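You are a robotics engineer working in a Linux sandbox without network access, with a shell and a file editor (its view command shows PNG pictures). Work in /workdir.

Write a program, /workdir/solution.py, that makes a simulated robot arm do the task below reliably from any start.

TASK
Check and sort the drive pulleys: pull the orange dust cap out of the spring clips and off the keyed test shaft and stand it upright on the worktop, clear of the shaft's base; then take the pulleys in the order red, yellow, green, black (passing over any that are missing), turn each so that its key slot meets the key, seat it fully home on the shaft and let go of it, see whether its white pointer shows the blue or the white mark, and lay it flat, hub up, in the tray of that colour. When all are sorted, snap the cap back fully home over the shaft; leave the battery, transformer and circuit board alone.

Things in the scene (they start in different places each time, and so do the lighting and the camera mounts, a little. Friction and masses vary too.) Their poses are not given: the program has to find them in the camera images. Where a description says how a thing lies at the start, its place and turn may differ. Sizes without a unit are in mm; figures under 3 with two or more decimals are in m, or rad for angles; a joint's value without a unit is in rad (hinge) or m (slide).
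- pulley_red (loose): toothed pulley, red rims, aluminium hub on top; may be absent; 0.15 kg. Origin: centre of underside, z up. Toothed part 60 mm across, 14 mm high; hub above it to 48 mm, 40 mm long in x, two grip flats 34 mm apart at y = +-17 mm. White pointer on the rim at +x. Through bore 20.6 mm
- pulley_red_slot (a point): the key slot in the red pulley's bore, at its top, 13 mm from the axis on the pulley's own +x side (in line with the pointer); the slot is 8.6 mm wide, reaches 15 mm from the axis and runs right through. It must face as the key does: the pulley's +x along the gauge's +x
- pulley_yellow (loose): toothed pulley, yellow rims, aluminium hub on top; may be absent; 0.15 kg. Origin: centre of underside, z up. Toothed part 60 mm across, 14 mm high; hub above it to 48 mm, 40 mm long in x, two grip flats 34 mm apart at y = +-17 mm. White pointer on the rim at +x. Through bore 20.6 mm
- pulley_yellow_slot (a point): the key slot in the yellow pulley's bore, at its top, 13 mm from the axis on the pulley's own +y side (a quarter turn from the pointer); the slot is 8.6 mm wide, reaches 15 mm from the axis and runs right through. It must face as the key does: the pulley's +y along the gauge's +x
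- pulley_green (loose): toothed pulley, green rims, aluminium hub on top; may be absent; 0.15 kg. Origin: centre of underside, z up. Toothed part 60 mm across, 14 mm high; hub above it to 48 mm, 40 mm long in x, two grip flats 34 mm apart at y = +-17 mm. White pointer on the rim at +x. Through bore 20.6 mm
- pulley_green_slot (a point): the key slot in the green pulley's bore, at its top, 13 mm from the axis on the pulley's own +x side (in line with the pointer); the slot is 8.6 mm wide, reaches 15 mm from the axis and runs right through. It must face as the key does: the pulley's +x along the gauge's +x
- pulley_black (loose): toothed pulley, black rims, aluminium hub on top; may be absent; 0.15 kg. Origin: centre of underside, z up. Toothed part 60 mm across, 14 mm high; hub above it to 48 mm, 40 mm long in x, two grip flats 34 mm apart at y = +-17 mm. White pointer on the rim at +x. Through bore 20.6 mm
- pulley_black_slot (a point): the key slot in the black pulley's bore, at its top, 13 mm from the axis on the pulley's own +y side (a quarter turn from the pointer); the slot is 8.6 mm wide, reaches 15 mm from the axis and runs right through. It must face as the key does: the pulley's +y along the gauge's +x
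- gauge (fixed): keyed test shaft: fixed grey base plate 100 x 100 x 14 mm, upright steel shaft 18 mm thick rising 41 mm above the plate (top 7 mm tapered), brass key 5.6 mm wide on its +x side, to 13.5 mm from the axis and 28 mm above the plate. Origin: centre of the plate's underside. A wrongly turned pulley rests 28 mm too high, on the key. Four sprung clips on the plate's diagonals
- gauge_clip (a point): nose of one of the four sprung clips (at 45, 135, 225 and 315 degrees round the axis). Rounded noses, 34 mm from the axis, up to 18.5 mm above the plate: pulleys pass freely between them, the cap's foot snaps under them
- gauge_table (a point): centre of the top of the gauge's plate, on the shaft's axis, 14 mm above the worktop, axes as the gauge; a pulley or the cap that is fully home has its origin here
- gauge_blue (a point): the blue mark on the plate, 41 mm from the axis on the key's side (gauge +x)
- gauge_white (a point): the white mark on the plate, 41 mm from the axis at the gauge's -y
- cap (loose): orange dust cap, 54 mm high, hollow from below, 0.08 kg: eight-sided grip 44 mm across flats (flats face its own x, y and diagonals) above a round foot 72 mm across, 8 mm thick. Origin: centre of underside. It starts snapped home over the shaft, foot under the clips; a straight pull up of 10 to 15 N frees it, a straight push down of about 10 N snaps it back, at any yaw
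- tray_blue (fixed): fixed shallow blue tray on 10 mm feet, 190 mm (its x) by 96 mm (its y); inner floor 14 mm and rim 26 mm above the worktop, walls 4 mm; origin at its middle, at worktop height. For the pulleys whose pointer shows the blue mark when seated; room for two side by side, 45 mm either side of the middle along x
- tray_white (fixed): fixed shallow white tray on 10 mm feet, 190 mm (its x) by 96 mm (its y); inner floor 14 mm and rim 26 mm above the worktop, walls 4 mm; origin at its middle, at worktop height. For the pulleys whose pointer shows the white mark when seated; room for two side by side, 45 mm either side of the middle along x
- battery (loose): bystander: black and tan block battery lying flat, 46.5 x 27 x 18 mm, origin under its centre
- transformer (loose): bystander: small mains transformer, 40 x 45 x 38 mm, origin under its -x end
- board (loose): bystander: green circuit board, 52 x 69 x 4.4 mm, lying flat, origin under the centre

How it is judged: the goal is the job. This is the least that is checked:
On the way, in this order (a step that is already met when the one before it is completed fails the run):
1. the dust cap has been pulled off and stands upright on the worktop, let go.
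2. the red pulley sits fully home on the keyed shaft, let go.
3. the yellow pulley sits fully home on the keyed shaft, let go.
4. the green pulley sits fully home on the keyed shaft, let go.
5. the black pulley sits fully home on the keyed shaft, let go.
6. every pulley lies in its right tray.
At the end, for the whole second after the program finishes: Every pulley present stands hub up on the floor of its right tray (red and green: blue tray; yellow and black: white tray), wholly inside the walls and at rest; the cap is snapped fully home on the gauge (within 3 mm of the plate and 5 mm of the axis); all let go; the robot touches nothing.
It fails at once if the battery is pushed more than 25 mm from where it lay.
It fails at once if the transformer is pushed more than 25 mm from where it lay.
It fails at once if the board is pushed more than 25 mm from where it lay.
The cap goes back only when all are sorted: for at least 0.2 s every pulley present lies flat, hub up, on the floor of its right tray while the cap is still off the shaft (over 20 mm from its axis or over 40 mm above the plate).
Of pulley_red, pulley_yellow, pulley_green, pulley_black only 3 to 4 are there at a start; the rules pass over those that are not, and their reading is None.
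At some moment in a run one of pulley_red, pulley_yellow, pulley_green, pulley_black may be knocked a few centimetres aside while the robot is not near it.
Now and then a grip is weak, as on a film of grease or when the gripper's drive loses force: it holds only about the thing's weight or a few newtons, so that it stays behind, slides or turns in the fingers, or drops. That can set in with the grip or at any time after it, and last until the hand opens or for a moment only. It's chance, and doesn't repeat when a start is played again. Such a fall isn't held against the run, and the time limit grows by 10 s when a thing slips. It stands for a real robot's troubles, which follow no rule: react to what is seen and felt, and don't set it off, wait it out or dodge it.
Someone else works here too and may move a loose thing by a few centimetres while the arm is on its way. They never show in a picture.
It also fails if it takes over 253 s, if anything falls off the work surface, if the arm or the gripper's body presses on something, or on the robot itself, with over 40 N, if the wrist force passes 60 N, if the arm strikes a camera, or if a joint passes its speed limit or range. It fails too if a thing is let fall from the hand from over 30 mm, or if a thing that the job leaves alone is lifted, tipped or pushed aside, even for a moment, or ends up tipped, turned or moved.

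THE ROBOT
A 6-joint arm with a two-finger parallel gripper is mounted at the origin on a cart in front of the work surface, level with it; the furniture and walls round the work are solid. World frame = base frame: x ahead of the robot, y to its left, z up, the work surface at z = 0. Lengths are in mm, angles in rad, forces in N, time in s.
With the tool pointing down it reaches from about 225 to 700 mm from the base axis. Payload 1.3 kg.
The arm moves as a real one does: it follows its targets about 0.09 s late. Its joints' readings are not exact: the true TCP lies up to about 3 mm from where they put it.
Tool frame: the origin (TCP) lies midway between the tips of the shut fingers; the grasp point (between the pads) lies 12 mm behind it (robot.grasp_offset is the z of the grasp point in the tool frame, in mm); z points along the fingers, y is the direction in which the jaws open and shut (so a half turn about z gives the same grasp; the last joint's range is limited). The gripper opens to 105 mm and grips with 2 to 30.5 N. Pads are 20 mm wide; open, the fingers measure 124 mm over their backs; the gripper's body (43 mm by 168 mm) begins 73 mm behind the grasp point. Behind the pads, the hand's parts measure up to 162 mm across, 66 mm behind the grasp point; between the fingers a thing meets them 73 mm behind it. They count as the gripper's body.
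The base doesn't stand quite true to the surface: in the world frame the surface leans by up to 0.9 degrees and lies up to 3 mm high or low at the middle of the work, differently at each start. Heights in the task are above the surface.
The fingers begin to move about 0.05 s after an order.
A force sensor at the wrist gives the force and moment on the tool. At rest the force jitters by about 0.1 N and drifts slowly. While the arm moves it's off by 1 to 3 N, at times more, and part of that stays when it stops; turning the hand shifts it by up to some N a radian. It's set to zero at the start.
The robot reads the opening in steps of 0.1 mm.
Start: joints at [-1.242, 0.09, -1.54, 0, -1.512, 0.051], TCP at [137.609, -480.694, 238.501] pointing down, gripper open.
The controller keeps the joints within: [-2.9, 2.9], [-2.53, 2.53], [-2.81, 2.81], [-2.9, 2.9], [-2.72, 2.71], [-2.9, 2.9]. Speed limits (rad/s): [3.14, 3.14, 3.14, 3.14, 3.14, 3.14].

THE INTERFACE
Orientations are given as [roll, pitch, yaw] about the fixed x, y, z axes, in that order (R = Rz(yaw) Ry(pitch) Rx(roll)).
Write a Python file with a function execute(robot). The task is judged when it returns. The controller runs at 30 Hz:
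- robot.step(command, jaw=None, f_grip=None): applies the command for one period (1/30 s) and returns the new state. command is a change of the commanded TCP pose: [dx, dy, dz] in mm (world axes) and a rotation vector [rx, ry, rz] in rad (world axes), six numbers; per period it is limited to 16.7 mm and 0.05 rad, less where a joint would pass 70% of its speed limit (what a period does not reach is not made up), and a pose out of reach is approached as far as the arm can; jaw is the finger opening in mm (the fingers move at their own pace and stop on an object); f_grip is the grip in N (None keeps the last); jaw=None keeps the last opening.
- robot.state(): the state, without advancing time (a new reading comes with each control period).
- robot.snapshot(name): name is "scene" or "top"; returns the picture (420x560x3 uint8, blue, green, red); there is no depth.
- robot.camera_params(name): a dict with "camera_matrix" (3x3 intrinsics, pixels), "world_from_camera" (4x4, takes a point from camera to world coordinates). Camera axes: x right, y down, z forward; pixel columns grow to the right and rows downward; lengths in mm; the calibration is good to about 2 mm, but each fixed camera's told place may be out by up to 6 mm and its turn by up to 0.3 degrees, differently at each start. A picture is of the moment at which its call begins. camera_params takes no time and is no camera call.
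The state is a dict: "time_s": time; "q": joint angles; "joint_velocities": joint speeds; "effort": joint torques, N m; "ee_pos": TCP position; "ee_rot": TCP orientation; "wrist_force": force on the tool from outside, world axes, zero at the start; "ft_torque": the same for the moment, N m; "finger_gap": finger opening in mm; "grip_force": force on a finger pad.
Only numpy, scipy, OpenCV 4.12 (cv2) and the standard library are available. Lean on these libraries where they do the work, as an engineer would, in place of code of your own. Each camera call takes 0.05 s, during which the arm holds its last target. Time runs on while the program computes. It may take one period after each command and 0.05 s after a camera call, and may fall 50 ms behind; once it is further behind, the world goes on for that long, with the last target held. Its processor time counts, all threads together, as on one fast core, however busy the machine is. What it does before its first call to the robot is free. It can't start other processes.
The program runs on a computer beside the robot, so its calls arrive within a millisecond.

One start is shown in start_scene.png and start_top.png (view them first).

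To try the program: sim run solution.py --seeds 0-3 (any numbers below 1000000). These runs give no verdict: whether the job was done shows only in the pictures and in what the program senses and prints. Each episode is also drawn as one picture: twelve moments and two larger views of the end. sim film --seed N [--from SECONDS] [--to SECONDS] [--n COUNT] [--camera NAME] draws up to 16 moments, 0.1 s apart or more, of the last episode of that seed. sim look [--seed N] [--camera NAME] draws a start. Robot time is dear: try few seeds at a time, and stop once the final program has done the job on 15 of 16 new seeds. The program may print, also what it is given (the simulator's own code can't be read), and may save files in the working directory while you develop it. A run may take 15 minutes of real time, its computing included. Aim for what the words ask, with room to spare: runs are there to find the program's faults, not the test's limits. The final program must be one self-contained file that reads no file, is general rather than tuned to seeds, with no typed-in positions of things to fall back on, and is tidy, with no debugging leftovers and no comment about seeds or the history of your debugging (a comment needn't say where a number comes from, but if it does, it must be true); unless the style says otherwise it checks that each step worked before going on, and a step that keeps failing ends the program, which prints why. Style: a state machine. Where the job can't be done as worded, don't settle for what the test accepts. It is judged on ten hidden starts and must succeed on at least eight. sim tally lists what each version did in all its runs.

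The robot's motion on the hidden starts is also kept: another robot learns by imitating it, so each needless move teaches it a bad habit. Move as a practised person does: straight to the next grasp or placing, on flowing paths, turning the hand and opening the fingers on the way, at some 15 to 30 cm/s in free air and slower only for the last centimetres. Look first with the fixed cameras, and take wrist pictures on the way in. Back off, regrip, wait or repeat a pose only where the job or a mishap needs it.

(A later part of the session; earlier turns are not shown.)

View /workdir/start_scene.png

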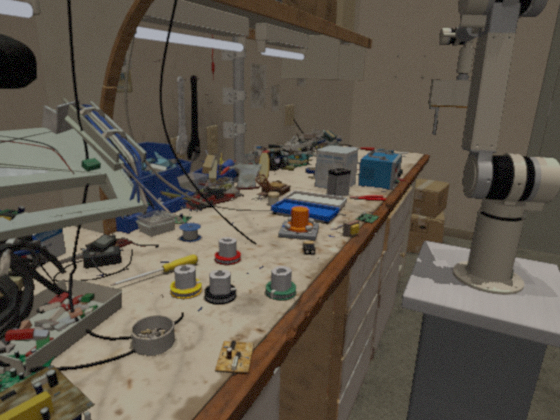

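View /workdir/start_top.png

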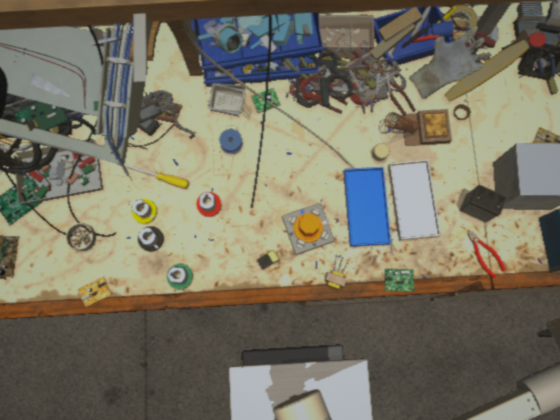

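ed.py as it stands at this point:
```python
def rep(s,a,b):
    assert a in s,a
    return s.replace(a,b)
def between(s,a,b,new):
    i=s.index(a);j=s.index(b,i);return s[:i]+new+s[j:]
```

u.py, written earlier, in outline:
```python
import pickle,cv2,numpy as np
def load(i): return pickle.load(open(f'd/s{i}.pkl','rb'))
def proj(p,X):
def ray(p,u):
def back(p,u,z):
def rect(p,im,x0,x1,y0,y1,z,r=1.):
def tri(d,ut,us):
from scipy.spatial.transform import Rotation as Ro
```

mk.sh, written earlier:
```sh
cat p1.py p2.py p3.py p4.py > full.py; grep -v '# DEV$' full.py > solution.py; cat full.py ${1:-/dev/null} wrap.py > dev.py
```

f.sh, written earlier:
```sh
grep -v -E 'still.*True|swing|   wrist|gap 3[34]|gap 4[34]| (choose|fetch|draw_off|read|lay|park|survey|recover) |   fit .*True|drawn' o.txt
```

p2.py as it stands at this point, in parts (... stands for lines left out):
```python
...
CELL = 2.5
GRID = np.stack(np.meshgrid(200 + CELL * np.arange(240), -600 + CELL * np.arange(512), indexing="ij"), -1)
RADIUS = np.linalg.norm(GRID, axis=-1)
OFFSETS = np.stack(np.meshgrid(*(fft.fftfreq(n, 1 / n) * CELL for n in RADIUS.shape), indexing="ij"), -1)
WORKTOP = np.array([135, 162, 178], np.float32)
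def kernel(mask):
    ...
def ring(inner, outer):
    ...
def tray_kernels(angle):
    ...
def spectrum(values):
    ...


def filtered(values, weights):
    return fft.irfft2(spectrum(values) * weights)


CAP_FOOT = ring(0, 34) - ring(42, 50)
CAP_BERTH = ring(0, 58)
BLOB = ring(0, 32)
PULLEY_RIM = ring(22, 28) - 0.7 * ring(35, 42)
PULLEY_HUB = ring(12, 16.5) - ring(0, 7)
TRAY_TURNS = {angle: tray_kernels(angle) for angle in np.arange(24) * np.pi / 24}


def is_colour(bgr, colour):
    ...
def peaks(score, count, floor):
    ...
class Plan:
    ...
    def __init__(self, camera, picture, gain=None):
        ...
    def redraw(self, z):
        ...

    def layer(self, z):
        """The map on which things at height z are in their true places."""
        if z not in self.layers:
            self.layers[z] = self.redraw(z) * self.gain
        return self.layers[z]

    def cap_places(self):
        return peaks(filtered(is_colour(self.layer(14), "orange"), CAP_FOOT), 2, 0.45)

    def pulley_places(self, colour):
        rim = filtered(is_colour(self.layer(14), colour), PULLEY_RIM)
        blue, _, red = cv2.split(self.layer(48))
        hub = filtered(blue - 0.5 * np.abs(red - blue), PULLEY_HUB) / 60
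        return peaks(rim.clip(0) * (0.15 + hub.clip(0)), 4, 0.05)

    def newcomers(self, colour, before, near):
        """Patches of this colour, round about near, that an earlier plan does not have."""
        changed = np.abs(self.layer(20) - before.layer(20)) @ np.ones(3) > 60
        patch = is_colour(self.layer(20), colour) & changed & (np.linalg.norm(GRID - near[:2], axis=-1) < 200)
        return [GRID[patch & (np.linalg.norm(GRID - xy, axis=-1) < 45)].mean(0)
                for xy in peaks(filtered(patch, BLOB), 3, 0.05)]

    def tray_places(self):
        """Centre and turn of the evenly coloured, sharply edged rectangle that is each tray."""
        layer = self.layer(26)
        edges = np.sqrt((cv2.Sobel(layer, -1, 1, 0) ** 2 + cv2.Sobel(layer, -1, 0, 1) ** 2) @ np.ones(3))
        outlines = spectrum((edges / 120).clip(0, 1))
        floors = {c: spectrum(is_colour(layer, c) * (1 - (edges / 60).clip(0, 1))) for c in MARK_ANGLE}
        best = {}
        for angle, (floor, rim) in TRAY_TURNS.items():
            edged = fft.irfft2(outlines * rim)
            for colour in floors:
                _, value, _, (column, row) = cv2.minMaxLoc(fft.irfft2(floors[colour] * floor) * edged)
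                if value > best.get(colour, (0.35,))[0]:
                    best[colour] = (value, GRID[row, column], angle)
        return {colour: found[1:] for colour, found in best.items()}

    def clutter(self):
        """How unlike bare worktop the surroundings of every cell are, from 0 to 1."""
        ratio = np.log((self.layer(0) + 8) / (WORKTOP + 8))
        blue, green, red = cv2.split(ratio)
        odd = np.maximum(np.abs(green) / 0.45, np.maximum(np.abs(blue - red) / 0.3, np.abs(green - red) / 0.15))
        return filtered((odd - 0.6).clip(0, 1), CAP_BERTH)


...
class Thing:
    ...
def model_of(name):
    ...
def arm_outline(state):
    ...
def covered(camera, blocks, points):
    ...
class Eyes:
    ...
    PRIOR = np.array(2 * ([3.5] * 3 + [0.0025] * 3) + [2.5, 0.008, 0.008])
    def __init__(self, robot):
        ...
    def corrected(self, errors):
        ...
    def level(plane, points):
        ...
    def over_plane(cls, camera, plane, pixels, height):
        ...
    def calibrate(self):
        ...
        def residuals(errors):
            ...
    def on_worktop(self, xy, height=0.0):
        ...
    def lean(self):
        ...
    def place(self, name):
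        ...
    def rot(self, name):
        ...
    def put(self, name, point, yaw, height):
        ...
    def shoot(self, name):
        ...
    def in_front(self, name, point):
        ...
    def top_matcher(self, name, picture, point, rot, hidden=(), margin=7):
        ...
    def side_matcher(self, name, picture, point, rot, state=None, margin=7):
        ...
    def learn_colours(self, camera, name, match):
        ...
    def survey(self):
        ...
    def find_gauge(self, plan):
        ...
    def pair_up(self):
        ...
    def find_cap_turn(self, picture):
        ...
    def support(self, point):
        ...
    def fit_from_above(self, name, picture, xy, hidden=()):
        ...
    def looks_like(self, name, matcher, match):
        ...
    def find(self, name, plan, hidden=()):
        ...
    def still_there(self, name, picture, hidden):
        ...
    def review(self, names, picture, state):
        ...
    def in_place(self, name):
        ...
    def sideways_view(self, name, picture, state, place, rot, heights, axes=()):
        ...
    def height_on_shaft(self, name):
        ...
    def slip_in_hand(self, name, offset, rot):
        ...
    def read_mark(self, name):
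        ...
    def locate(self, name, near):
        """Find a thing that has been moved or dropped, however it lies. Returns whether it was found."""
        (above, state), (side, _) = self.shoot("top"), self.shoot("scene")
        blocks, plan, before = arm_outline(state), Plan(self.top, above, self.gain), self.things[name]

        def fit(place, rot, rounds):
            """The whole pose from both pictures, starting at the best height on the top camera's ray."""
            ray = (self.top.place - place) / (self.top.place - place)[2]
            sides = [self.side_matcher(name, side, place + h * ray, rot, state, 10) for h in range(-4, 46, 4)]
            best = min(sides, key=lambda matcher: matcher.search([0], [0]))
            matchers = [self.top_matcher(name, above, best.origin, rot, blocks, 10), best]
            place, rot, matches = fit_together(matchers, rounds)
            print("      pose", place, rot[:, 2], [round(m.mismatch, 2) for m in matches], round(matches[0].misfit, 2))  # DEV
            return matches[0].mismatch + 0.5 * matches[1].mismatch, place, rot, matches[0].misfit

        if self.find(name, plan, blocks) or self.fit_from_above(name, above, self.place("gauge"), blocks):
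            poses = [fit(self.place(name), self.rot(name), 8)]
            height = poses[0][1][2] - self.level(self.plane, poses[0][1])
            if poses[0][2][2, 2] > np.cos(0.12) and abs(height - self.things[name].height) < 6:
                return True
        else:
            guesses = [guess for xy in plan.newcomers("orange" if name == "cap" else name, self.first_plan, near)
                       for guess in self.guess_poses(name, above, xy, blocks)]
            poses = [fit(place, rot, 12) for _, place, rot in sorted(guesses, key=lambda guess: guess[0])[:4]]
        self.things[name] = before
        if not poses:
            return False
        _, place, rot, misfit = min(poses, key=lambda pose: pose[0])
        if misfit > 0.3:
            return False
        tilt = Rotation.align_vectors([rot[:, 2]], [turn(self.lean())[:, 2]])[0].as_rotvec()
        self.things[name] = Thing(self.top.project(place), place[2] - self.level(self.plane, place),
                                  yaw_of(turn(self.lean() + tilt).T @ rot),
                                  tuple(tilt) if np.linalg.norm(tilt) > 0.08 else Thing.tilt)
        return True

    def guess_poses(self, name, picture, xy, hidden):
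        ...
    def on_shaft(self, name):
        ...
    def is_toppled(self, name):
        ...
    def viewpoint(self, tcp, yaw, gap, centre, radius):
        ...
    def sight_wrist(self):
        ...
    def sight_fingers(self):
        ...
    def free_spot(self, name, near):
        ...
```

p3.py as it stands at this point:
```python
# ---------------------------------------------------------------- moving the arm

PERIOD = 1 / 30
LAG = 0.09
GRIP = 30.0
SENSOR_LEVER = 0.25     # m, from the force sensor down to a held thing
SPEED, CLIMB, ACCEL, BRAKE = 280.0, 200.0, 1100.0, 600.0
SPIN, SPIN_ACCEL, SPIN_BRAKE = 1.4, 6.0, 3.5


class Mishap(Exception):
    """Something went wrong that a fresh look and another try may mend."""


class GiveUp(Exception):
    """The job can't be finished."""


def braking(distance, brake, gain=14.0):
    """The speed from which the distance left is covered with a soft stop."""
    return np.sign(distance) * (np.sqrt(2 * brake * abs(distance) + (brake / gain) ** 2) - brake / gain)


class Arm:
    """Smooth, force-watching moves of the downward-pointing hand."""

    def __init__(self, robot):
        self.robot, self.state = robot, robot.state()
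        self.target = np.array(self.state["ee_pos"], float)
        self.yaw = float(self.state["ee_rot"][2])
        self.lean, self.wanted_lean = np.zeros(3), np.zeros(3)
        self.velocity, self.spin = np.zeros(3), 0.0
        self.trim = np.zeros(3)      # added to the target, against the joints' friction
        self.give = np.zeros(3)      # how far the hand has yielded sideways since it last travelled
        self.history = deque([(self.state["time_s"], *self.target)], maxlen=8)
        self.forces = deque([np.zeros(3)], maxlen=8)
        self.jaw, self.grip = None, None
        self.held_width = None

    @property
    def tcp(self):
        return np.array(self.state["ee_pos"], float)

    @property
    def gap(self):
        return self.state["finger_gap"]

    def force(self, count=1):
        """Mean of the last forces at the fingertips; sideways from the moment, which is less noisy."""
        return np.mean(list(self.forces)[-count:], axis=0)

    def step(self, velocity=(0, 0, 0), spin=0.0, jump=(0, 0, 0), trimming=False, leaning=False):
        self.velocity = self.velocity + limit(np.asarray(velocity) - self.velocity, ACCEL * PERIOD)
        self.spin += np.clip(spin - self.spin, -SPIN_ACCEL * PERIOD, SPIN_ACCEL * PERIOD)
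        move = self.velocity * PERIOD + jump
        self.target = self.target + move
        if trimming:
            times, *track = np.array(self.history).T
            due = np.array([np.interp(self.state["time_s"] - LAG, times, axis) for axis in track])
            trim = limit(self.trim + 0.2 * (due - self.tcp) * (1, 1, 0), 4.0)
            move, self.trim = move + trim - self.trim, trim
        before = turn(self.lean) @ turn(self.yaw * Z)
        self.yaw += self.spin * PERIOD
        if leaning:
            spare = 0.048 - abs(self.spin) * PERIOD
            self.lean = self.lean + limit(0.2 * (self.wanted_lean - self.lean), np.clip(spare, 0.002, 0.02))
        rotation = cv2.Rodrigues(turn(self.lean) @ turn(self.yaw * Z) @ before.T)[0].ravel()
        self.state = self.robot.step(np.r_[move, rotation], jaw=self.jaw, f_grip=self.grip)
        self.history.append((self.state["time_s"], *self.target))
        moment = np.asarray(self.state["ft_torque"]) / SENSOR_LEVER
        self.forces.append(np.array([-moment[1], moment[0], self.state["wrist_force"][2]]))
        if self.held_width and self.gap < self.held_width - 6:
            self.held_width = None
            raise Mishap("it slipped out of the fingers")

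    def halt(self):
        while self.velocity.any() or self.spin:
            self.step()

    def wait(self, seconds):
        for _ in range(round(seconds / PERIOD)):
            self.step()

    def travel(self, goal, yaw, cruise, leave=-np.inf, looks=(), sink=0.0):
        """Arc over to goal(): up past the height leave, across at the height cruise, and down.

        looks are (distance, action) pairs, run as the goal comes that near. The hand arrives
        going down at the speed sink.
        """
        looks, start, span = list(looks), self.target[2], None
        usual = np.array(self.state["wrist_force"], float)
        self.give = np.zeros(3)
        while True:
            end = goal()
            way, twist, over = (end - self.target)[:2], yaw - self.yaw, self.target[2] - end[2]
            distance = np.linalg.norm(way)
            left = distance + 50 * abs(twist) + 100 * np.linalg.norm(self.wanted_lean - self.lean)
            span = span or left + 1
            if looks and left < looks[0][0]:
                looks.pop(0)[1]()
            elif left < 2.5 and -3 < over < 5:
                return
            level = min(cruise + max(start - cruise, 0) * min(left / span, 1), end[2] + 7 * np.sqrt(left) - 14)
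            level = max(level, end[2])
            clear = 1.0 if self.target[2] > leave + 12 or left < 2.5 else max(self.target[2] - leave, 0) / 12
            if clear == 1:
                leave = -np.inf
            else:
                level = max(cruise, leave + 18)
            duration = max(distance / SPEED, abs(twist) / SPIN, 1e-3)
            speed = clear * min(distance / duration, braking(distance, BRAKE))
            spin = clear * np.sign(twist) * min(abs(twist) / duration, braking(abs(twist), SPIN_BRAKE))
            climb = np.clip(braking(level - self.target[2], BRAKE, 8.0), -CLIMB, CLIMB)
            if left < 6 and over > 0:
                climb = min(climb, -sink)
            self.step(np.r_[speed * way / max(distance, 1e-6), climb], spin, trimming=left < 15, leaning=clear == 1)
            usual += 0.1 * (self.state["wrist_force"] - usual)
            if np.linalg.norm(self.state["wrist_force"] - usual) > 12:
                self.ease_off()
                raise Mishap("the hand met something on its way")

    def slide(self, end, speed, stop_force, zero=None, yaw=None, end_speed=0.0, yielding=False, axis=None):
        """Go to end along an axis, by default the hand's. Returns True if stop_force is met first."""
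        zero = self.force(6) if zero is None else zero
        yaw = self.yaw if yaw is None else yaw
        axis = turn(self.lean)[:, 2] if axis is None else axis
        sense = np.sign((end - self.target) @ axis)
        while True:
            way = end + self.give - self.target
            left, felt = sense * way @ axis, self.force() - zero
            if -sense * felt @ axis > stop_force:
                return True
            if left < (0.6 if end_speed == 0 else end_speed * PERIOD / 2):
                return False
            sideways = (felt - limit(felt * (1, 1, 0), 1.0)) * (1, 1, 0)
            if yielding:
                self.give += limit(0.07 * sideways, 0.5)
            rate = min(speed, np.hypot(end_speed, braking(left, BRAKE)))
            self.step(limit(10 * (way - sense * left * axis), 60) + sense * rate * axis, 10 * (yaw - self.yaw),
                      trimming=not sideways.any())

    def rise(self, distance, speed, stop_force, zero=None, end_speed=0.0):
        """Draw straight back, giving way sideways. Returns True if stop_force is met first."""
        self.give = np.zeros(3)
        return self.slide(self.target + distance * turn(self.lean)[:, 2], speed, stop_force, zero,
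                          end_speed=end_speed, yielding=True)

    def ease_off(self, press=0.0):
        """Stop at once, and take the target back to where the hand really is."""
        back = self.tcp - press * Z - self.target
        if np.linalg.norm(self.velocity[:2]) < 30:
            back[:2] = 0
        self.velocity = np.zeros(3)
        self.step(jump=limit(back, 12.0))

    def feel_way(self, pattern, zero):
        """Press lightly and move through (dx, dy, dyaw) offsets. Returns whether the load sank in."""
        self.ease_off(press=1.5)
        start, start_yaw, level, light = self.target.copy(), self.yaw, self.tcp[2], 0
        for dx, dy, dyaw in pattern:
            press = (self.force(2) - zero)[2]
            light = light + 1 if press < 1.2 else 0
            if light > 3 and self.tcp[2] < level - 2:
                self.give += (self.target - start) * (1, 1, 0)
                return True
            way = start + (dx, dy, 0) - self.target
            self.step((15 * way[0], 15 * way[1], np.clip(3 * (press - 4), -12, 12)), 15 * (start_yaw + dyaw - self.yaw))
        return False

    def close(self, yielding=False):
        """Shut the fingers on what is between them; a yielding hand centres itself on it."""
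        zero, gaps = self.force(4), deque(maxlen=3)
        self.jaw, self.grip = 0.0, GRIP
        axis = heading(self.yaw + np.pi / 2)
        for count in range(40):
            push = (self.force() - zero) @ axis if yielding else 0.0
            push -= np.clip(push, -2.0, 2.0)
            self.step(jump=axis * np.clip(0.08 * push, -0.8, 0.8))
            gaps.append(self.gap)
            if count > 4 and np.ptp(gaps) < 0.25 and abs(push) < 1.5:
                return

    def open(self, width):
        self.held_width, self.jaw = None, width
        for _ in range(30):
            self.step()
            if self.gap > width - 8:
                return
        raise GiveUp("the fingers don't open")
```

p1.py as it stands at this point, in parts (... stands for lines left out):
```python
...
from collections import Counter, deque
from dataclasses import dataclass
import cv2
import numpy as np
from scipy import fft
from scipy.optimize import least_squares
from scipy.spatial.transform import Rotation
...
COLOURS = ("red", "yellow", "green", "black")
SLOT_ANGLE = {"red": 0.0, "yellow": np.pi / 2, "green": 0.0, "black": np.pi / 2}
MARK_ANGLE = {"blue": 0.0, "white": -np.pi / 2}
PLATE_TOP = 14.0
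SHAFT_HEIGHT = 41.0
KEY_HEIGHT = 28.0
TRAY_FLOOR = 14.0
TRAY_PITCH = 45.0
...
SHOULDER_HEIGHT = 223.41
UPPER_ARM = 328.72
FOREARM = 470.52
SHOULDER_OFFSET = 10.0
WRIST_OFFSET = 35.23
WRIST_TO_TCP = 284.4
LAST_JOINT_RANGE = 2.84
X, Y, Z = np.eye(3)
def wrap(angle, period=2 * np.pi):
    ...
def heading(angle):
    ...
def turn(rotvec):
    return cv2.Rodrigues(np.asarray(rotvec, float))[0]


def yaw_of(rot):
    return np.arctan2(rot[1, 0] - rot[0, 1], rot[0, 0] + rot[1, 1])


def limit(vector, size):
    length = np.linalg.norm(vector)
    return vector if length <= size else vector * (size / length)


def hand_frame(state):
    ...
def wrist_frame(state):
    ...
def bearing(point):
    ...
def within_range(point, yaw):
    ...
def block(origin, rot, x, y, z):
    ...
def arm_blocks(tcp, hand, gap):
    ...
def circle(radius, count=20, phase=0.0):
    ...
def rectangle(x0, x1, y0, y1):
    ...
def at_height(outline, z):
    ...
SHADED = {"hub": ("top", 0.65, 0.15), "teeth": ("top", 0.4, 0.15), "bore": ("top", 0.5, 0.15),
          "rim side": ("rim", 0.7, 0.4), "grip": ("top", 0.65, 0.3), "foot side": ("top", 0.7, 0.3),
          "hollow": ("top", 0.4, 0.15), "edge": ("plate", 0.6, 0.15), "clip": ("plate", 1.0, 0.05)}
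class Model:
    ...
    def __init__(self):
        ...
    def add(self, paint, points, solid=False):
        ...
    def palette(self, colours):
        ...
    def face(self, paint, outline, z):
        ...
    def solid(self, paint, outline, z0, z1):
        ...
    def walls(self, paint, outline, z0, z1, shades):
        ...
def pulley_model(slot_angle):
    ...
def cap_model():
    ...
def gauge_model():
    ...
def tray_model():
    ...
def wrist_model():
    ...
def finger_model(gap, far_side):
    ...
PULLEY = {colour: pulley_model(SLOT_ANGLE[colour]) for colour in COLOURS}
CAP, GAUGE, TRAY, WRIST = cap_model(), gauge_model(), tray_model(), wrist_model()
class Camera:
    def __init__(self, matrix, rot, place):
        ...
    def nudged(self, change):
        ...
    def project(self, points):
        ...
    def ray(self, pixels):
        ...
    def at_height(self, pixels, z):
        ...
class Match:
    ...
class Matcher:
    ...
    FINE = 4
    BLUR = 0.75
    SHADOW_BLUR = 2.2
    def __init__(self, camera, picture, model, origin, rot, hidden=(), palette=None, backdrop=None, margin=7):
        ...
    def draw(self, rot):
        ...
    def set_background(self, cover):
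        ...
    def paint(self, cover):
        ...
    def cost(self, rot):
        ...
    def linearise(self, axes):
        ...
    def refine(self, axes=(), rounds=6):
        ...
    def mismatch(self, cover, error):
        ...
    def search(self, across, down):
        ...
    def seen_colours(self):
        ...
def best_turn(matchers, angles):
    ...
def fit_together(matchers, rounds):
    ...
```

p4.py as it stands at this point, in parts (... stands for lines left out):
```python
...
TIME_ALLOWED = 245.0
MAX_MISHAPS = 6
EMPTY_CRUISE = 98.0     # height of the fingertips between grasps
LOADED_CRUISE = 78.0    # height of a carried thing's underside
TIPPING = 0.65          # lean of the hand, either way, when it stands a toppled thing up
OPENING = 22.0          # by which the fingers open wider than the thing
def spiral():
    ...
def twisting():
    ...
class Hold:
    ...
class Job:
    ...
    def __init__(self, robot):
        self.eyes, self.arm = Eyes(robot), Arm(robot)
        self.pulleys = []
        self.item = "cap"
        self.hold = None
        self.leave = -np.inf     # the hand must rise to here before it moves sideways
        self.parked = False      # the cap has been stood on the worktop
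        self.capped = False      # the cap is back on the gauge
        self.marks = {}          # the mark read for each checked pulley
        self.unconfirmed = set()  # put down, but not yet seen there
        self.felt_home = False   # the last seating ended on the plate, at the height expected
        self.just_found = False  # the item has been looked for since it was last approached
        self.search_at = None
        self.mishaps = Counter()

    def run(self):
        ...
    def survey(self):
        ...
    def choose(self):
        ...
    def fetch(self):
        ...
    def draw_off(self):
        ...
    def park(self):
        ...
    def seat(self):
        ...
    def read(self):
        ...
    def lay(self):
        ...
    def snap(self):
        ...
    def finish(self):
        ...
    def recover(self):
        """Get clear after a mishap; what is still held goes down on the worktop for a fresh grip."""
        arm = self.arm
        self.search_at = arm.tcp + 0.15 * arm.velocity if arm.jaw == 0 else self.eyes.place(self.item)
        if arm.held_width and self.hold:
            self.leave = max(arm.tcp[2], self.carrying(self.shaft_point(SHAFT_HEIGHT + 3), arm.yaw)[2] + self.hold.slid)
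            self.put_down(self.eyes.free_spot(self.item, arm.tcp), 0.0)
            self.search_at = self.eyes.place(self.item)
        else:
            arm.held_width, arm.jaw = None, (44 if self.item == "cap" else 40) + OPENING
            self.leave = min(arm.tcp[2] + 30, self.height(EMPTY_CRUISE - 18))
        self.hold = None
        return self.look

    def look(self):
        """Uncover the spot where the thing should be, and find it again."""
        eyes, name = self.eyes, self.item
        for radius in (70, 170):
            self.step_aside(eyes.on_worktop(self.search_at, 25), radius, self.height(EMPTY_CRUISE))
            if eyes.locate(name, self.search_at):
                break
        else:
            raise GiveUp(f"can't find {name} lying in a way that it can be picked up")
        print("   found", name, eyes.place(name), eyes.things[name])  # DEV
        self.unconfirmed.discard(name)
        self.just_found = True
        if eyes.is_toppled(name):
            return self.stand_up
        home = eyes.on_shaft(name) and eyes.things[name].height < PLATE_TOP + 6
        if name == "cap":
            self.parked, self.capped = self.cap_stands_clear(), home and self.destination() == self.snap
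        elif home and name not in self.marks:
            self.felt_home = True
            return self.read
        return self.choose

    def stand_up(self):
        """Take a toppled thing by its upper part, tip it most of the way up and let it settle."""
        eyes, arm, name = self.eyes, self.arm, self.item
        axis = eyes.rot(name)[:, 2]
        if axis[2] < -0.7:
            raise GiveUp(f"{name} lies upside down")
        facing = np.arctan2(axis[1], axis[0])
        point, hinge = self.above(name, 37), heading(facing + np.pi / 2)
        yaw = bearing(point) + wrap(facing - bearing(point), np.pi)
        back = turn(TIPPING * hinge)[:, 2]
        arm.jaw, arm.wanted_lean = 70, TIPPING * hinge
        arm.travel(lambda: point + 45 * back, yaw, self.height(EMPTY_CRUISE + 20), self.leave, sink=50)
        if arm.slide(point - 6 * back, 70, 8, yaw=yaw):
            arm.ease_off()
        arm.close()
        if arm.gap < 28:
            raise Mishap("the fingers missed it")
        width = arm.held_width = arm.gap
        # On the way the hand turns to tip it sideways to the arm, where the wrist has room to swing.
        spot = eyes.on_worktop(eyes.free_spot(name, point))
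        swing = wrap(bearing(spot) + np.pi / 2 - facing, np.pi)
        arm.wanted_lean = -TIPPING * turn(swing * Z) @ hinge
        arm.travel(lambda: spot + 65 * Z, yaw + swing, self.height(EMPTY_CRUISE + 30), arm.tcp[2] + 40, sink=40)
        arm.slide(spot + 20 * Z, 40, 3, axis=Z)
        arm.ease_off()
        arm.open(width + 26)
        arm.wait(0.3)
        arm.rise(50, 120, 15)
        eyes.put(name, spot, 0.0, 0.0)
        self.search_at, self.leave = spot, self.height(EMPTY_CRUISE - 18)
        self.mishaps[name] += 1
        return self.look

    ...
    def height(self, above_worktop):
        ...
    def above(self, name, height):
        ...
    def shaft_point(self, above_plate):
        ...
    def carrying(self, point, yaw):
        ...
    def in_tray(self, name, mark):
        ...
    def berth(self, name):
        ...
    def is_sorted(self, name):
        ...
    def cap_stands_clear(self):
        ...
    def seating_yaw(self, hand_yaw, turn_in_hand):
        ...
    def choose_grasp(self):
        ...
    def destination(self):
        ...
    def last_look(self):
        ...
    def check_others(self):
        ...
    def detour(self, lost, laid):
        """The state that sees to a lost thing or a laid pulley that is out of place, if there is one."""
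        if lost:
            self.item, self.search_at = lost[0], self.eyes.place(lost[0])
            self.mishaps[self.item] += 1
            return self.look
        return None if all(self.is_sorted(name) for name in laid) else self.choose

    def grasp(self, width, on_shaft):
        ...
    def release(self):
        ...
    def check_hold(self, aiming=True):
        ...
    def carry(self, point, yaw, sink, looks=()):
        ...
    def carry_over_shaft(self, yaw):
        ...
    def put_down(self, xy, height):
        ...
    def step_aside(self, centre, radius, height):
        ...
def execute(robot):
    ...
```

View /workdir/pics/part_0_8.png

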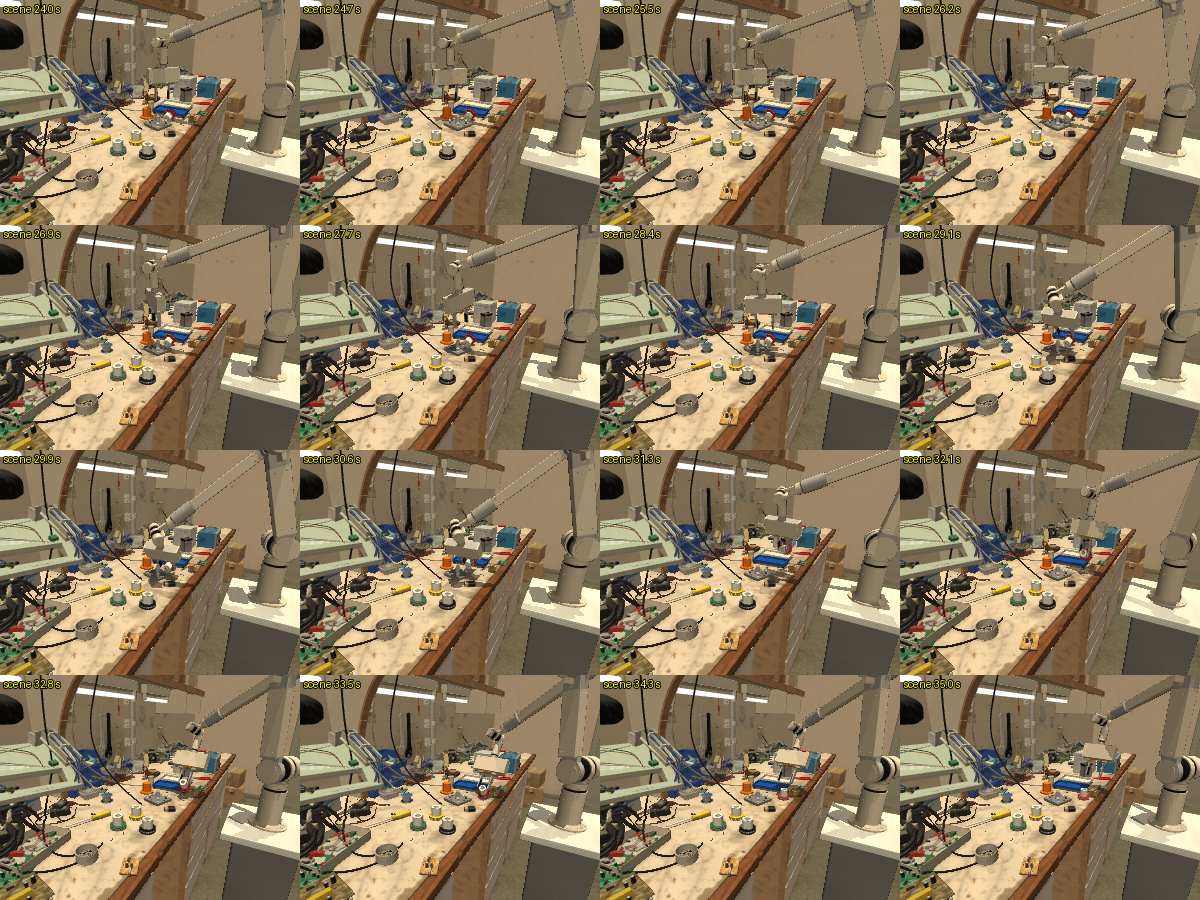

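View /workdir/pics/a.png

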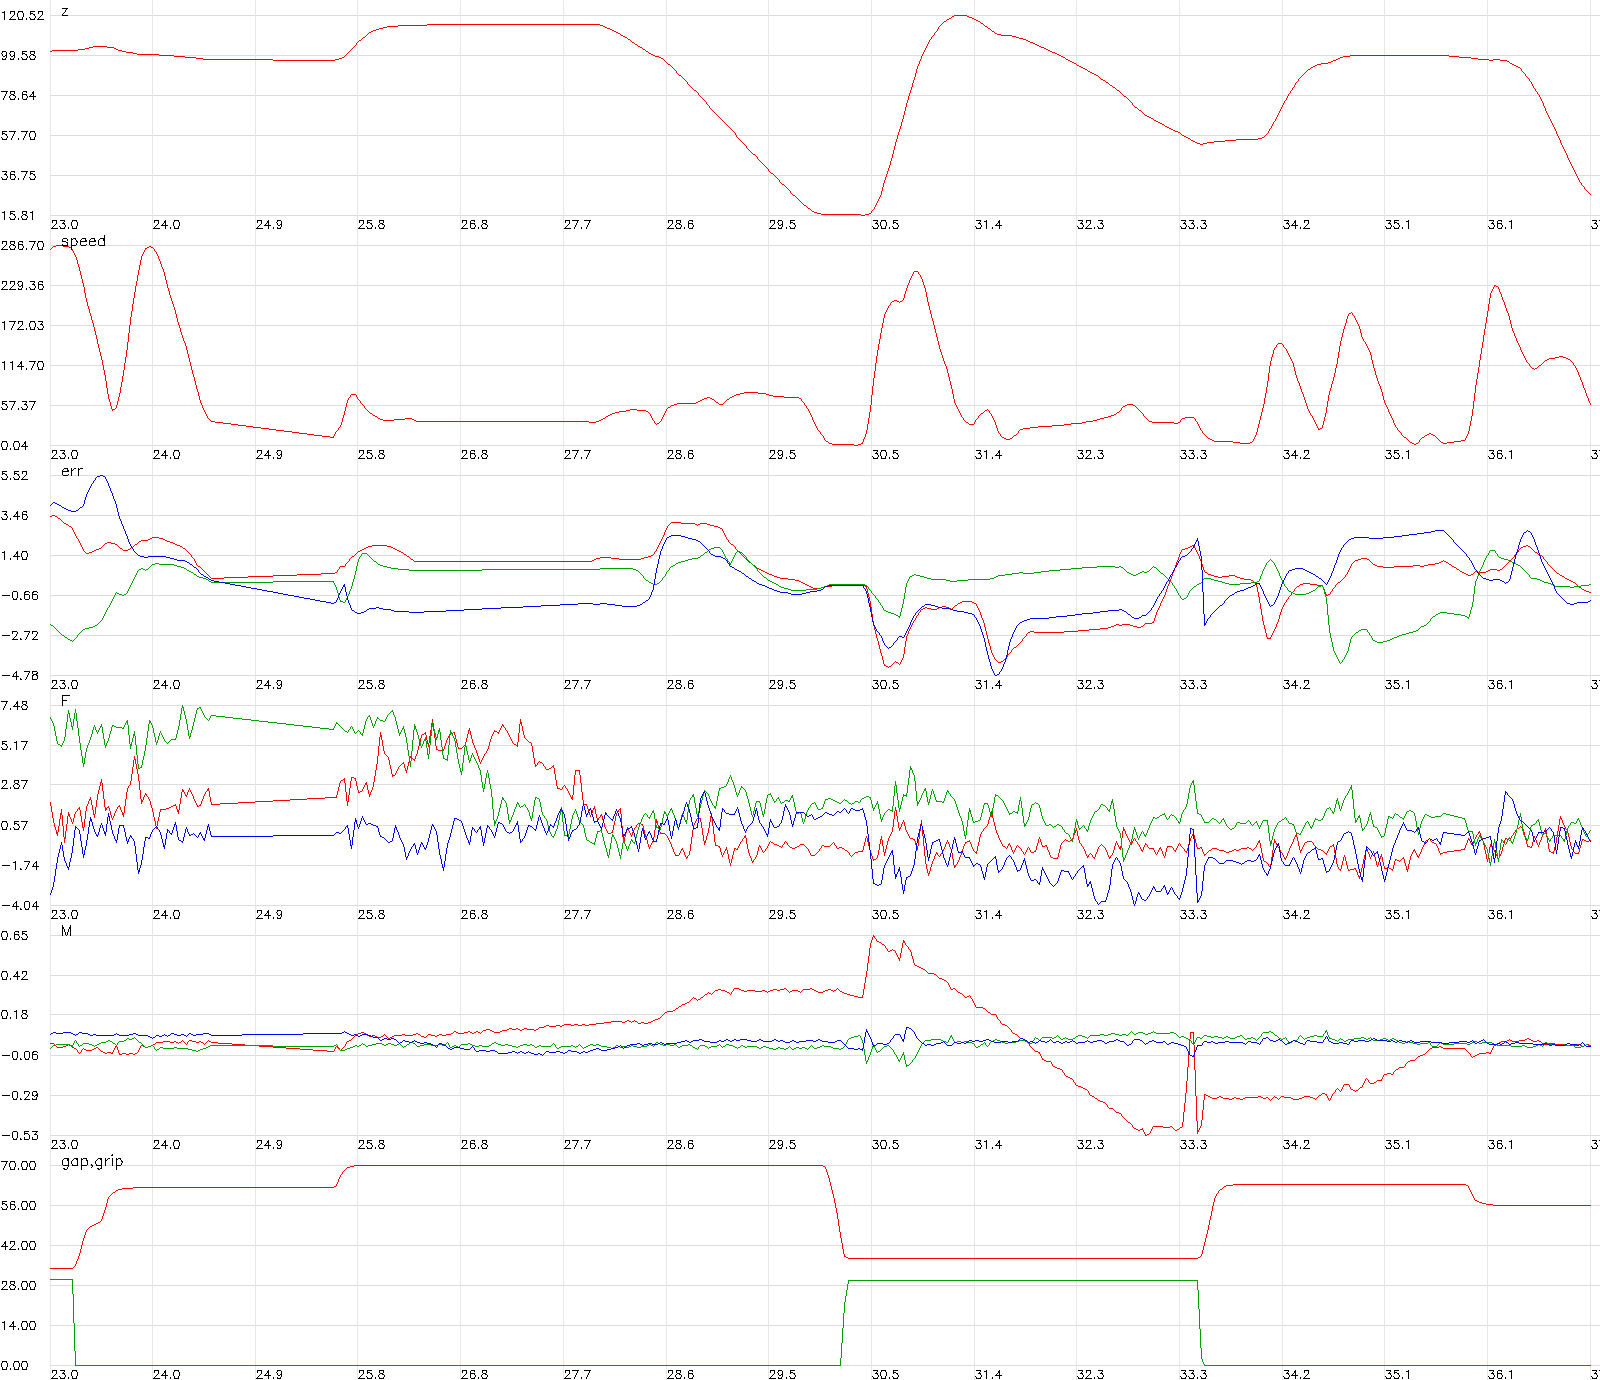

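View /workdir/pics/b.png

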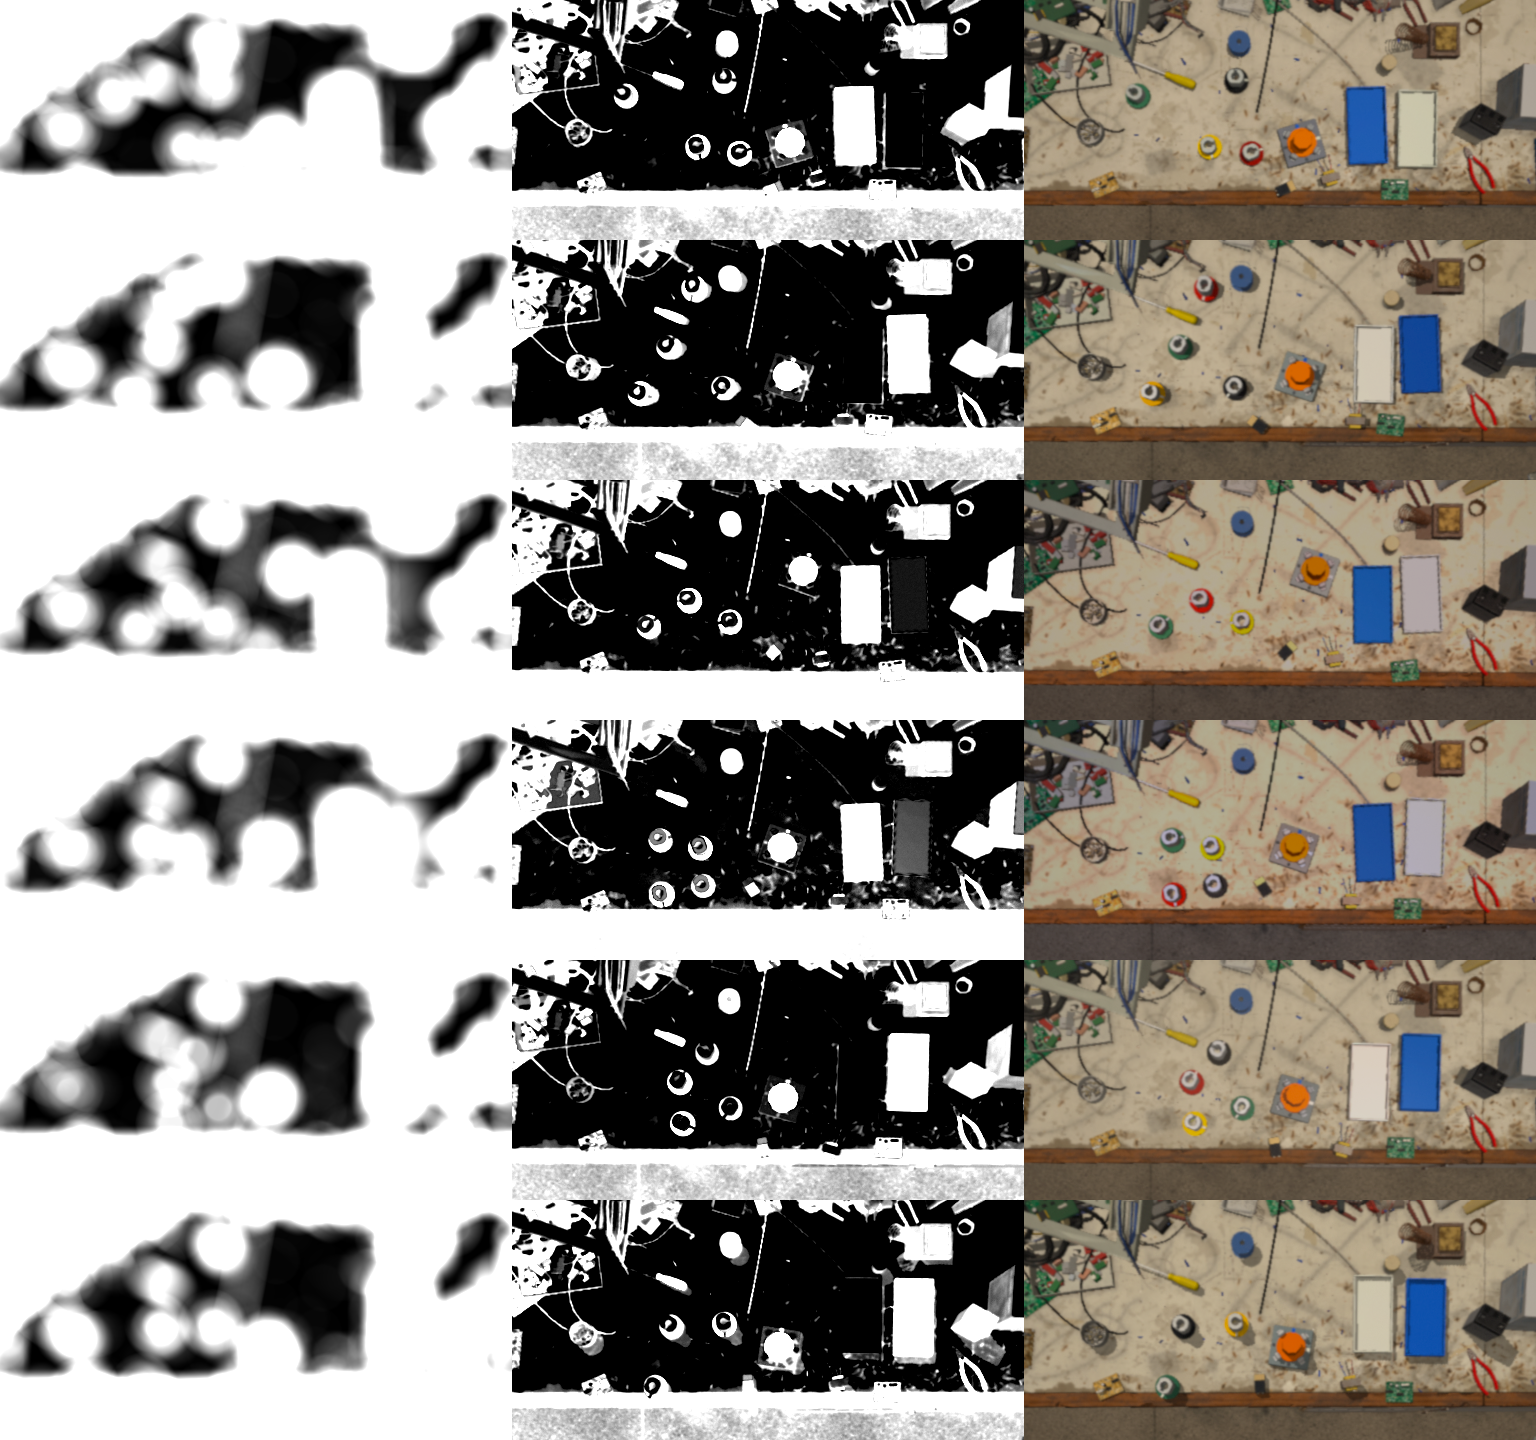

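```bash
cd /workdir; python3 - <<'E'
from ed import *
s=open('p2.py').read()
s=rep(s,"CAP_BERTH = ring(0, 58)","ELBOW_ROOM = ring(0, 58) + 0.4 * ring(0, 90)")
s=rep(s,'''        return filtered((odd - 0.6).clip(0, 1), CAP_BERTH)''','''        return filtered(np.maximum(odd - 0.6, self.edges(0) / 150 - 1).clip(0, 1), ELBOW_ROOM)''')
s=rep(s,'''        layer = self.layer(26)
        edges = np.sqrt((cv2.Sobel(layer, -1, 1, 0) ** 2 + cv2.Sobel(layer, -1, 0, 1) ** 2) @ np.ones(3))
''','''        layer, edges = self.layer(26), self.edges(26)
''')
s=rep(s,"    def cap_places(self)",'''    def edges(self, z):
        layer = self.layer(z)
        return np.sqrt((cv2.Sobel(layer, -1, 1, 0) ** 2 + cv2.Sobel(layer, -1, 0, 1) ** 2) @ np.ones(3))

    def cap_places(self)''')
s=between(s,"    def newcomers","    def tray_places",'''    def newcomers(self, colour, before, near, taken):
        """Patches of this colour round about near that are not in the plan before, nor at places taken."""
        patch = is_colour(self.layer(20), colour) & (np.abs(self.layer(20) - before.layer(20)) @ np.ones(3) > 60)
        patch &= np.linalg.norm(GRID - near[:2], axis=-1) < 260
        for place in taken:
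            patch &= np.linalg.norm(GRID - place[:2], axis=-1) > 40
        return [GRID[patch & (np.linalg.norm(GRID - xy, axis=-1) < 45)].mean(0)
                for xy in peaks(filtered(patch, BLOB), 3, 0.05)]

''')
s=rep(s,'''            guesses = [guess for xy in plan.newcomers("orange" if name == "cap" else name, self.first_plan, near)
                       for guess in self.guess_poses(name, above, xy, blocks)]
''','''            taken = [self.place(other) for other in (*COLOURS, "cap") if other in self.things and other != name]
            patches = plan.newcomers("orange" if name == "cap" else name, self.first_plan, near, taken)
            guesses = [guess for xy in patches if covered(self.top, blocks, at_height(xy + circle(25, 8), 20)) < 0.3
                       for guess in self.guess_poses(name, above, xy, blocks)]
''')
s=rep(s,'''        _, place, rot, misfit = min(poses, key=lambda pose: pose[0])
        if misfit > 0.3:''','''        mismatch, place, rot, misfit = min(poses, key=lambda pose: pose[0])
        if misfit > 0.3 or mismatch > 1.65:''')
s=rep(s,"[round(m.mismatch, 2) for m in matches]","np.array([m.mismatch for m in matches])")
open('p2.py','w').write(s)

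s=open('p3.py').read()
s=rep(s,'''            duration = max(distance / SPEED, abs(twist) / SPIN, 1e-3)
''','''            swing = (self.target[0] * way[1] - self.target[1] * way[0]) / (self.target[:2] @ self.target[:2])
            duration = max(distance / SPEED, abs(twist) / SPIN, abs(twist - swing) / LAST_JOINT_SPEED, 1e-3)
''')
s=rep(s,"GRIP = 30.0\n","LAST_JOINT_SPEED = 1.9\nGRIP = 30.0\n")
s=rep(s,"    def wait(self",'''    def resync(self):
        """At rest, take the pose read for the target, if the controller has left part of a move out."""
        self.step()
        hand = hand_frame(self.state)
        if np.linalg.norm(self.tcp - self.target) > 4:
            self.target, self.trim = self.tcp, np.zeros(3)
        if Rotation.from_matrix(hand.T @ turn(self.lean) @ turn(self.yaw * Z)).magnitude() > 0.012:
            self.lean, yaw = lean_and_yaw(hand)
            self.yaw += wrap(yaw - self.yaw)

    def wait(self''')
open('p3.py','w').write(s)

s=open('p1.py').read()
s=rep(s,"def limit(",'''def lean_and_yaw(rot):
    """Split a turn into a yaw and the lean, as a rotation vector, that follows it."""
    lean = Rotation.align_vectors([rot[:, 2]], [Z])[0].as_rotvec()
    return lean, yaw_of(turn(lean).T @ rot)


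def limit(''')
open('p1.py','w').write(s)
s=open('p2.py').read()
s=between(s,"        tilt = Rotation.align_vectors","        return True\n\n    def guess",'''        lean, yaw = lean_and_yaw(rot)
        tilt = lean - self.lean()
        self.things[name] = Thing(self.top.project(place), place[2] - self.level(self.plane, place), yaw,
                                  tuple(tilt) if np.linalg.norm(tilt) > 0.08 else Thing.tilt)
''')
open('p2.py','w').write(s)

s=open('p4.py').read()
s=rep(s,'''        for radius in (70, 170):
''','''        for radius in (self.search_radius, 170, 260):
''')
s=rep(s,'''            if eyes.locate(name, self.search_at):''','''            found = eyes.locate(name, self.search_at)
            self.arm.resync()
            if found:''')
s=rep(s,"        self.search_at = None\n","        self.search_at, self.search_radius = None, 0.0\n")
s=rep(s,'''        self.search_at = arm.tcp + 0.15 * arm.velocity if arm.jaw == 0 else self.eyes.place(self.item)
''','''        self.search_at, self.search_radius = self.eyes.place(self.item), 70
        if arm.jaw == 0 and arm.tcp[2] > self.height(EMPTY_CRUISE - 20):
            self.search_at, self.search_radius = arm.tcp + 0.15 * arm.velocity, 115
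''')
s=rep(s,'''            self.search_at = self.eyes.place(self.item)
        else''','''            self.search_at, self.search_radius = self.eyes.place(self.item), 45
        else''')
s=rep(s,"self.search_at, self.leave = spot, self","self.search_at, self.search_radius, self.leave = spot, 70, self")
s=rep(s,"self.item, self.search_at = lost[0], self.eyes.place(lost[0])","self.item, self.search_at, self.search_radius = lost[0], self.eyes.place(lost[0]), 70")
open('p4.py','w').write(s)
E
python3 - <<'E'
from u import *
for k in('225_39_1340','216_53_1363'):
    log=pickle.load(open(f'L/{k}.pkl','rb'))[0];print([(round(l[2]['time_s'],1),int(abs(l[2]['joint_velocities']).argmax())) for l in log if abs(l[2]['joint_velocities']).max()>2.05])
E
sh mk.sh inj.py; sim run dev.py --seeds 7-8 > o.txt; sh f.sh | grep -v -E '  (down|view|side) '
```

```text
[(33.8, 2), (33.8, 2), (33.8, 2)]
[(48.7, 2), (48.7, 2), (48.7, 2)]
seed 7: ran (99.92 s, 1.93 s of it while the program computed)
  peaks (forces smoothed over 0.04 s; joint_speed as a share of its limit): {'wrist_N': 23.91, 'joint_speed': 0.54}; upsets: ['pulley_yellow knocked at 52.4 s']
  printed:
          fingers [-1.85 -1.7 ] 0.19
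    8.8 seat red
       INJECT ('red', 'seat')
    9.7 s, red: dropped on purpose
    9.7 look red
          pose [474.08  87.77  -2.52] [ 0.01 -0.02  1.  ] [0.42 0.48] 0.05
       found red [474.65  87.64  -1.89] Thing(pixel=array([250.46, 213.41]), height=0.0, yaw=np.float64(0.4104076778958552), tilt=(0.0, 0.0, 0.0))
    12.8 seat red
       seat height -0.1 [0. 0. 0.] [-1.38  0.87  9.24]
    red pulley shows the blue mark
       INJECT ('red', 'lay')
    19.5 s, red: dropped on purpose
    19.5 look red
          pose [ 450.37 -245.85   18.52] [ 0.   -0.03  1.  ] [0.5  0.37] 0.07
       found red [ 450.37 -245.85   18.53] Thing(pixel=array([390.53, 219.93]), height=np.float64(23.995401756984123), yaw=np.float64(-0.1774850437918069), tilt=(0.0, 0.0, 0.0))
    28.1 seat yellow
       INJECT ('yellow', 'seat')
    30.4 s, yellow: dropped on purpose
    30.4 look yellow
          pose [475.3  159.11  31.19] [ 0.22 -0.92 -0.33] [0.39 0.35] 0.07
          pose [475.34 159.1   31.17] [ 0.23 -0.92 -0.33] [0.36 0.35] 0.06
          pose [475.3  159.11  31.21] [ 0.23 -0.92 -0.33] [0.35 0.35] 0.06
          pose [475.4  159.11  31.18] [ 0.23 -0.92 -0.33] [0.36 0.35] 0.06
       found yellow [475.3  159.11  31.2 ] Thing(pixel=array([219.68, 210.87]), height=np.float64(32.237688359071285), yaw=np.float64(-2.9441885685733986), tilt=(np.float64(1.842821042661657), np.float64(0.46555383472986267), np.float64(0.0)))
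    32.9 stand_up yellow
    39.8 look yellow
          pose [456.47 155.88  -1.9 ] [ 0.01 -0.01  1.  ] [0.43 0.31] 0.07
       found yellow [456.79 155.87  -1.15] Thing(pixel=array([222.22, 220.92]), height=0.0, yaw=np.float64(0.3445188683738496), tilt=(0.0, 0.0, 0.0))
    43.5 seat yellow
       seat height 0.0 [0. 0. 0.] [-0.75  0.37  5.7 ]
    yellow pulley shows the white mark
       INJECT ('yellow', 'lay')
    50.8 s, yellow: dropped on purpose
    50.8 look yellow
          pose [ 475.5  -197.76    7.44] [-0.   -0.02  1.  ] [0.56 0.4 ] 0.1
       found yellow [ 475.3  -197.48    9.25] Thing(pixel=array([369.28, 210.56]), height=14.0, yaw=np.float64(-2.1968239615907272), tilt=(0.0, 0.0, 0.0))
          still yellow 1.52 0.42 0.03 False
    55.4 seat green
       seat height -0.3 [0. 0. 0.] [-0.82  0.52  6.94]
    green pulley shows the blue mark
    61.7 s, green: slid 20 mm down the fingers
    61.8 s, green: it slipped out of the fingers
    61.8 look green
          pose [483.94  -0.63   9.94] [-0.   -0.02  1.  ] [0.23 0.16] 0.07
       found green [483.71  -0.82  11.33] Thing(pixel=array([287.32, 208.08]), height=14.0, yaw=np.float64(-0.21902983378521368), tilt=(0.0, 0.0, 0.0))
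    71.6 seat black
       INJECT ('black', 'seat')
    73.5 s, black: dropped on purpose
    73.5 look black
          fit black [ 512.5 -540. ] 0.37 False
          pose [509.85 122.71  20.98] [-0.4  -0.85 -0.35] [0.53 0.91] 0.15
          pose [509.85 125.16  26.71] [-0.82 -0.51 -0.28] [0.71 0.72] 0.19
          pose [509.67 126.16  24.54] [-0.18 -0.87 -0.45] [0.46 1.06] 0.11
          pose [504.72 112.67  29.23] [ 0.33  0.91 -0.24] [0.25 0.41] 0.08
       found black [504.72 112.67  29.23] Thing(pixel=array([239.4 , 198.56]), height=np.float64(30.64739517589522), yaw=np.float64(-0.3949107989424015), tilt=(np.float64(-1.7096892857466934), np.float64(0.6230026800216516), np.float64(0.0)))
    76.0 stand_up black
    82.9 look black
          pose [494.21 117.66  -1.54] [ 0.01 -0.01  1.  ] [0.27 0.15] 0.06
       found black [494.62 117.7   -1.41] Thing(pixel=array([238.05, 205.3 ]), height=0.0, yaw=np.float64(-1.2271344013102112), tilt=(0.0, 0.0, 0.0))
    86.0 seat black
       seat height -0.2 [0. 0. 0.] [-1.35 -0.01  6.34]
    black pulley shows the white mark
          still black 0.49 2.88 0.08 False
    95.2 snap cap
       snap height -0.3 [-1.27 -0.14  0.  ] [-7.5   0.81 22.17]
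    98.4 finish cap
    all pulleys are sorted and the cap is back on
    log 225_39_1340
seed 8: ran (35.92 s, 1.07 s of it while the program computed)
  peaks (forces smoothed over 0.04 s; joint_speed as a share of its limit): {'wrist_N': 15.92, 'joint_speed': 0.57}; upsets: ['pulley_red was moved 16 mm at 7.7 s', 'pulley_black knocked at 16.3 s']
  printed:
          fingers [ 0.4  -1.07] 0.11
    8.2 s, red: it is no longer where it was
    8.2 look red
          pose [371.34 319.45  -1.9 ] [0.01 0.   1.  ] [0.74 0.43] 0.07
       found red [371.59 319.4   -1.78] Thing(pixel=array([166.96, 273.35]), height=0.0, yaw=np.float64(-2.9607690460856877), tilt=(0.0, 0.0, 0.0))
    10.9 seat red
       INJECT ('red', 'seat')
    12.8 s, red: dropped on purpose
    12.8 look red
          pose [427.76 144.33  -1.56] [0.02 0.   1.  ] [0.7  0.18] 0.07
       found red [428.56 144.4   -1.7 ] Thing(pixel=array([237.12, 242.86]), height=0.0, yaw=np.float64(-0.894262280204892), tilt=(0.0, 0.0, 0.0))
    15.5 seat red
       seat height -0.5 [0. 0. 0.] [-0.84  0.29  7.31]
    red pulley shows the blue mark
       INJECT ('red', 'lay')
    22.0 s, red: dropped on purpose
    22.0 look red
          pose [ 451.17 -105.9    28.79] [ 0.27  0.92 -0.27] [0.73 0.98] 0.07
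          pose [ 451.27 -105.92   28.91] [ 0.27  0.93 -0.27] [0.69 1.05] 0.08
          pose [ 451.27 -105.92   28.91] [ 0.27  0.93 -0.27] [0.69 1.05] 0.08
          pose [ 451.18 -105.94   28.74] [ 0.27  0.93 -0.27] [0.72 0.99] 0.07
       found red [ 451.27 -105.92   28.91] Thing(pixel=array([339.45, 221.55]), height=np.float64(30.02699423024776), yaw=np.float64(-1.763056547588664), tilt=(np.float64(-1.7695345121474915), np.float64(0.5080655769839806), np.float64(0.0)))
    24.0 stand_up red
    31.4 look red
          pose [583.42 118.88  -2.02] [ 0.01 -0.01  1.  ] [0.63 0.17] 0.05
       found red [583.58 118.57  -1.86] Thing(pixel=array([242.41, 180.42]), height=0.0, yaw=np.float64(-0.5058920260853778), tilt=(0.0, 0.0, 0.0))
    34.2 s, red: the fingers came down on something
    34.2 look red
    34.4 s, red: the hand met something on its way
    34.4 look red
    34.6 s, red: the hand met something on its way
    stopped: too many tries with red
    log 216_53_1363
2 run
```

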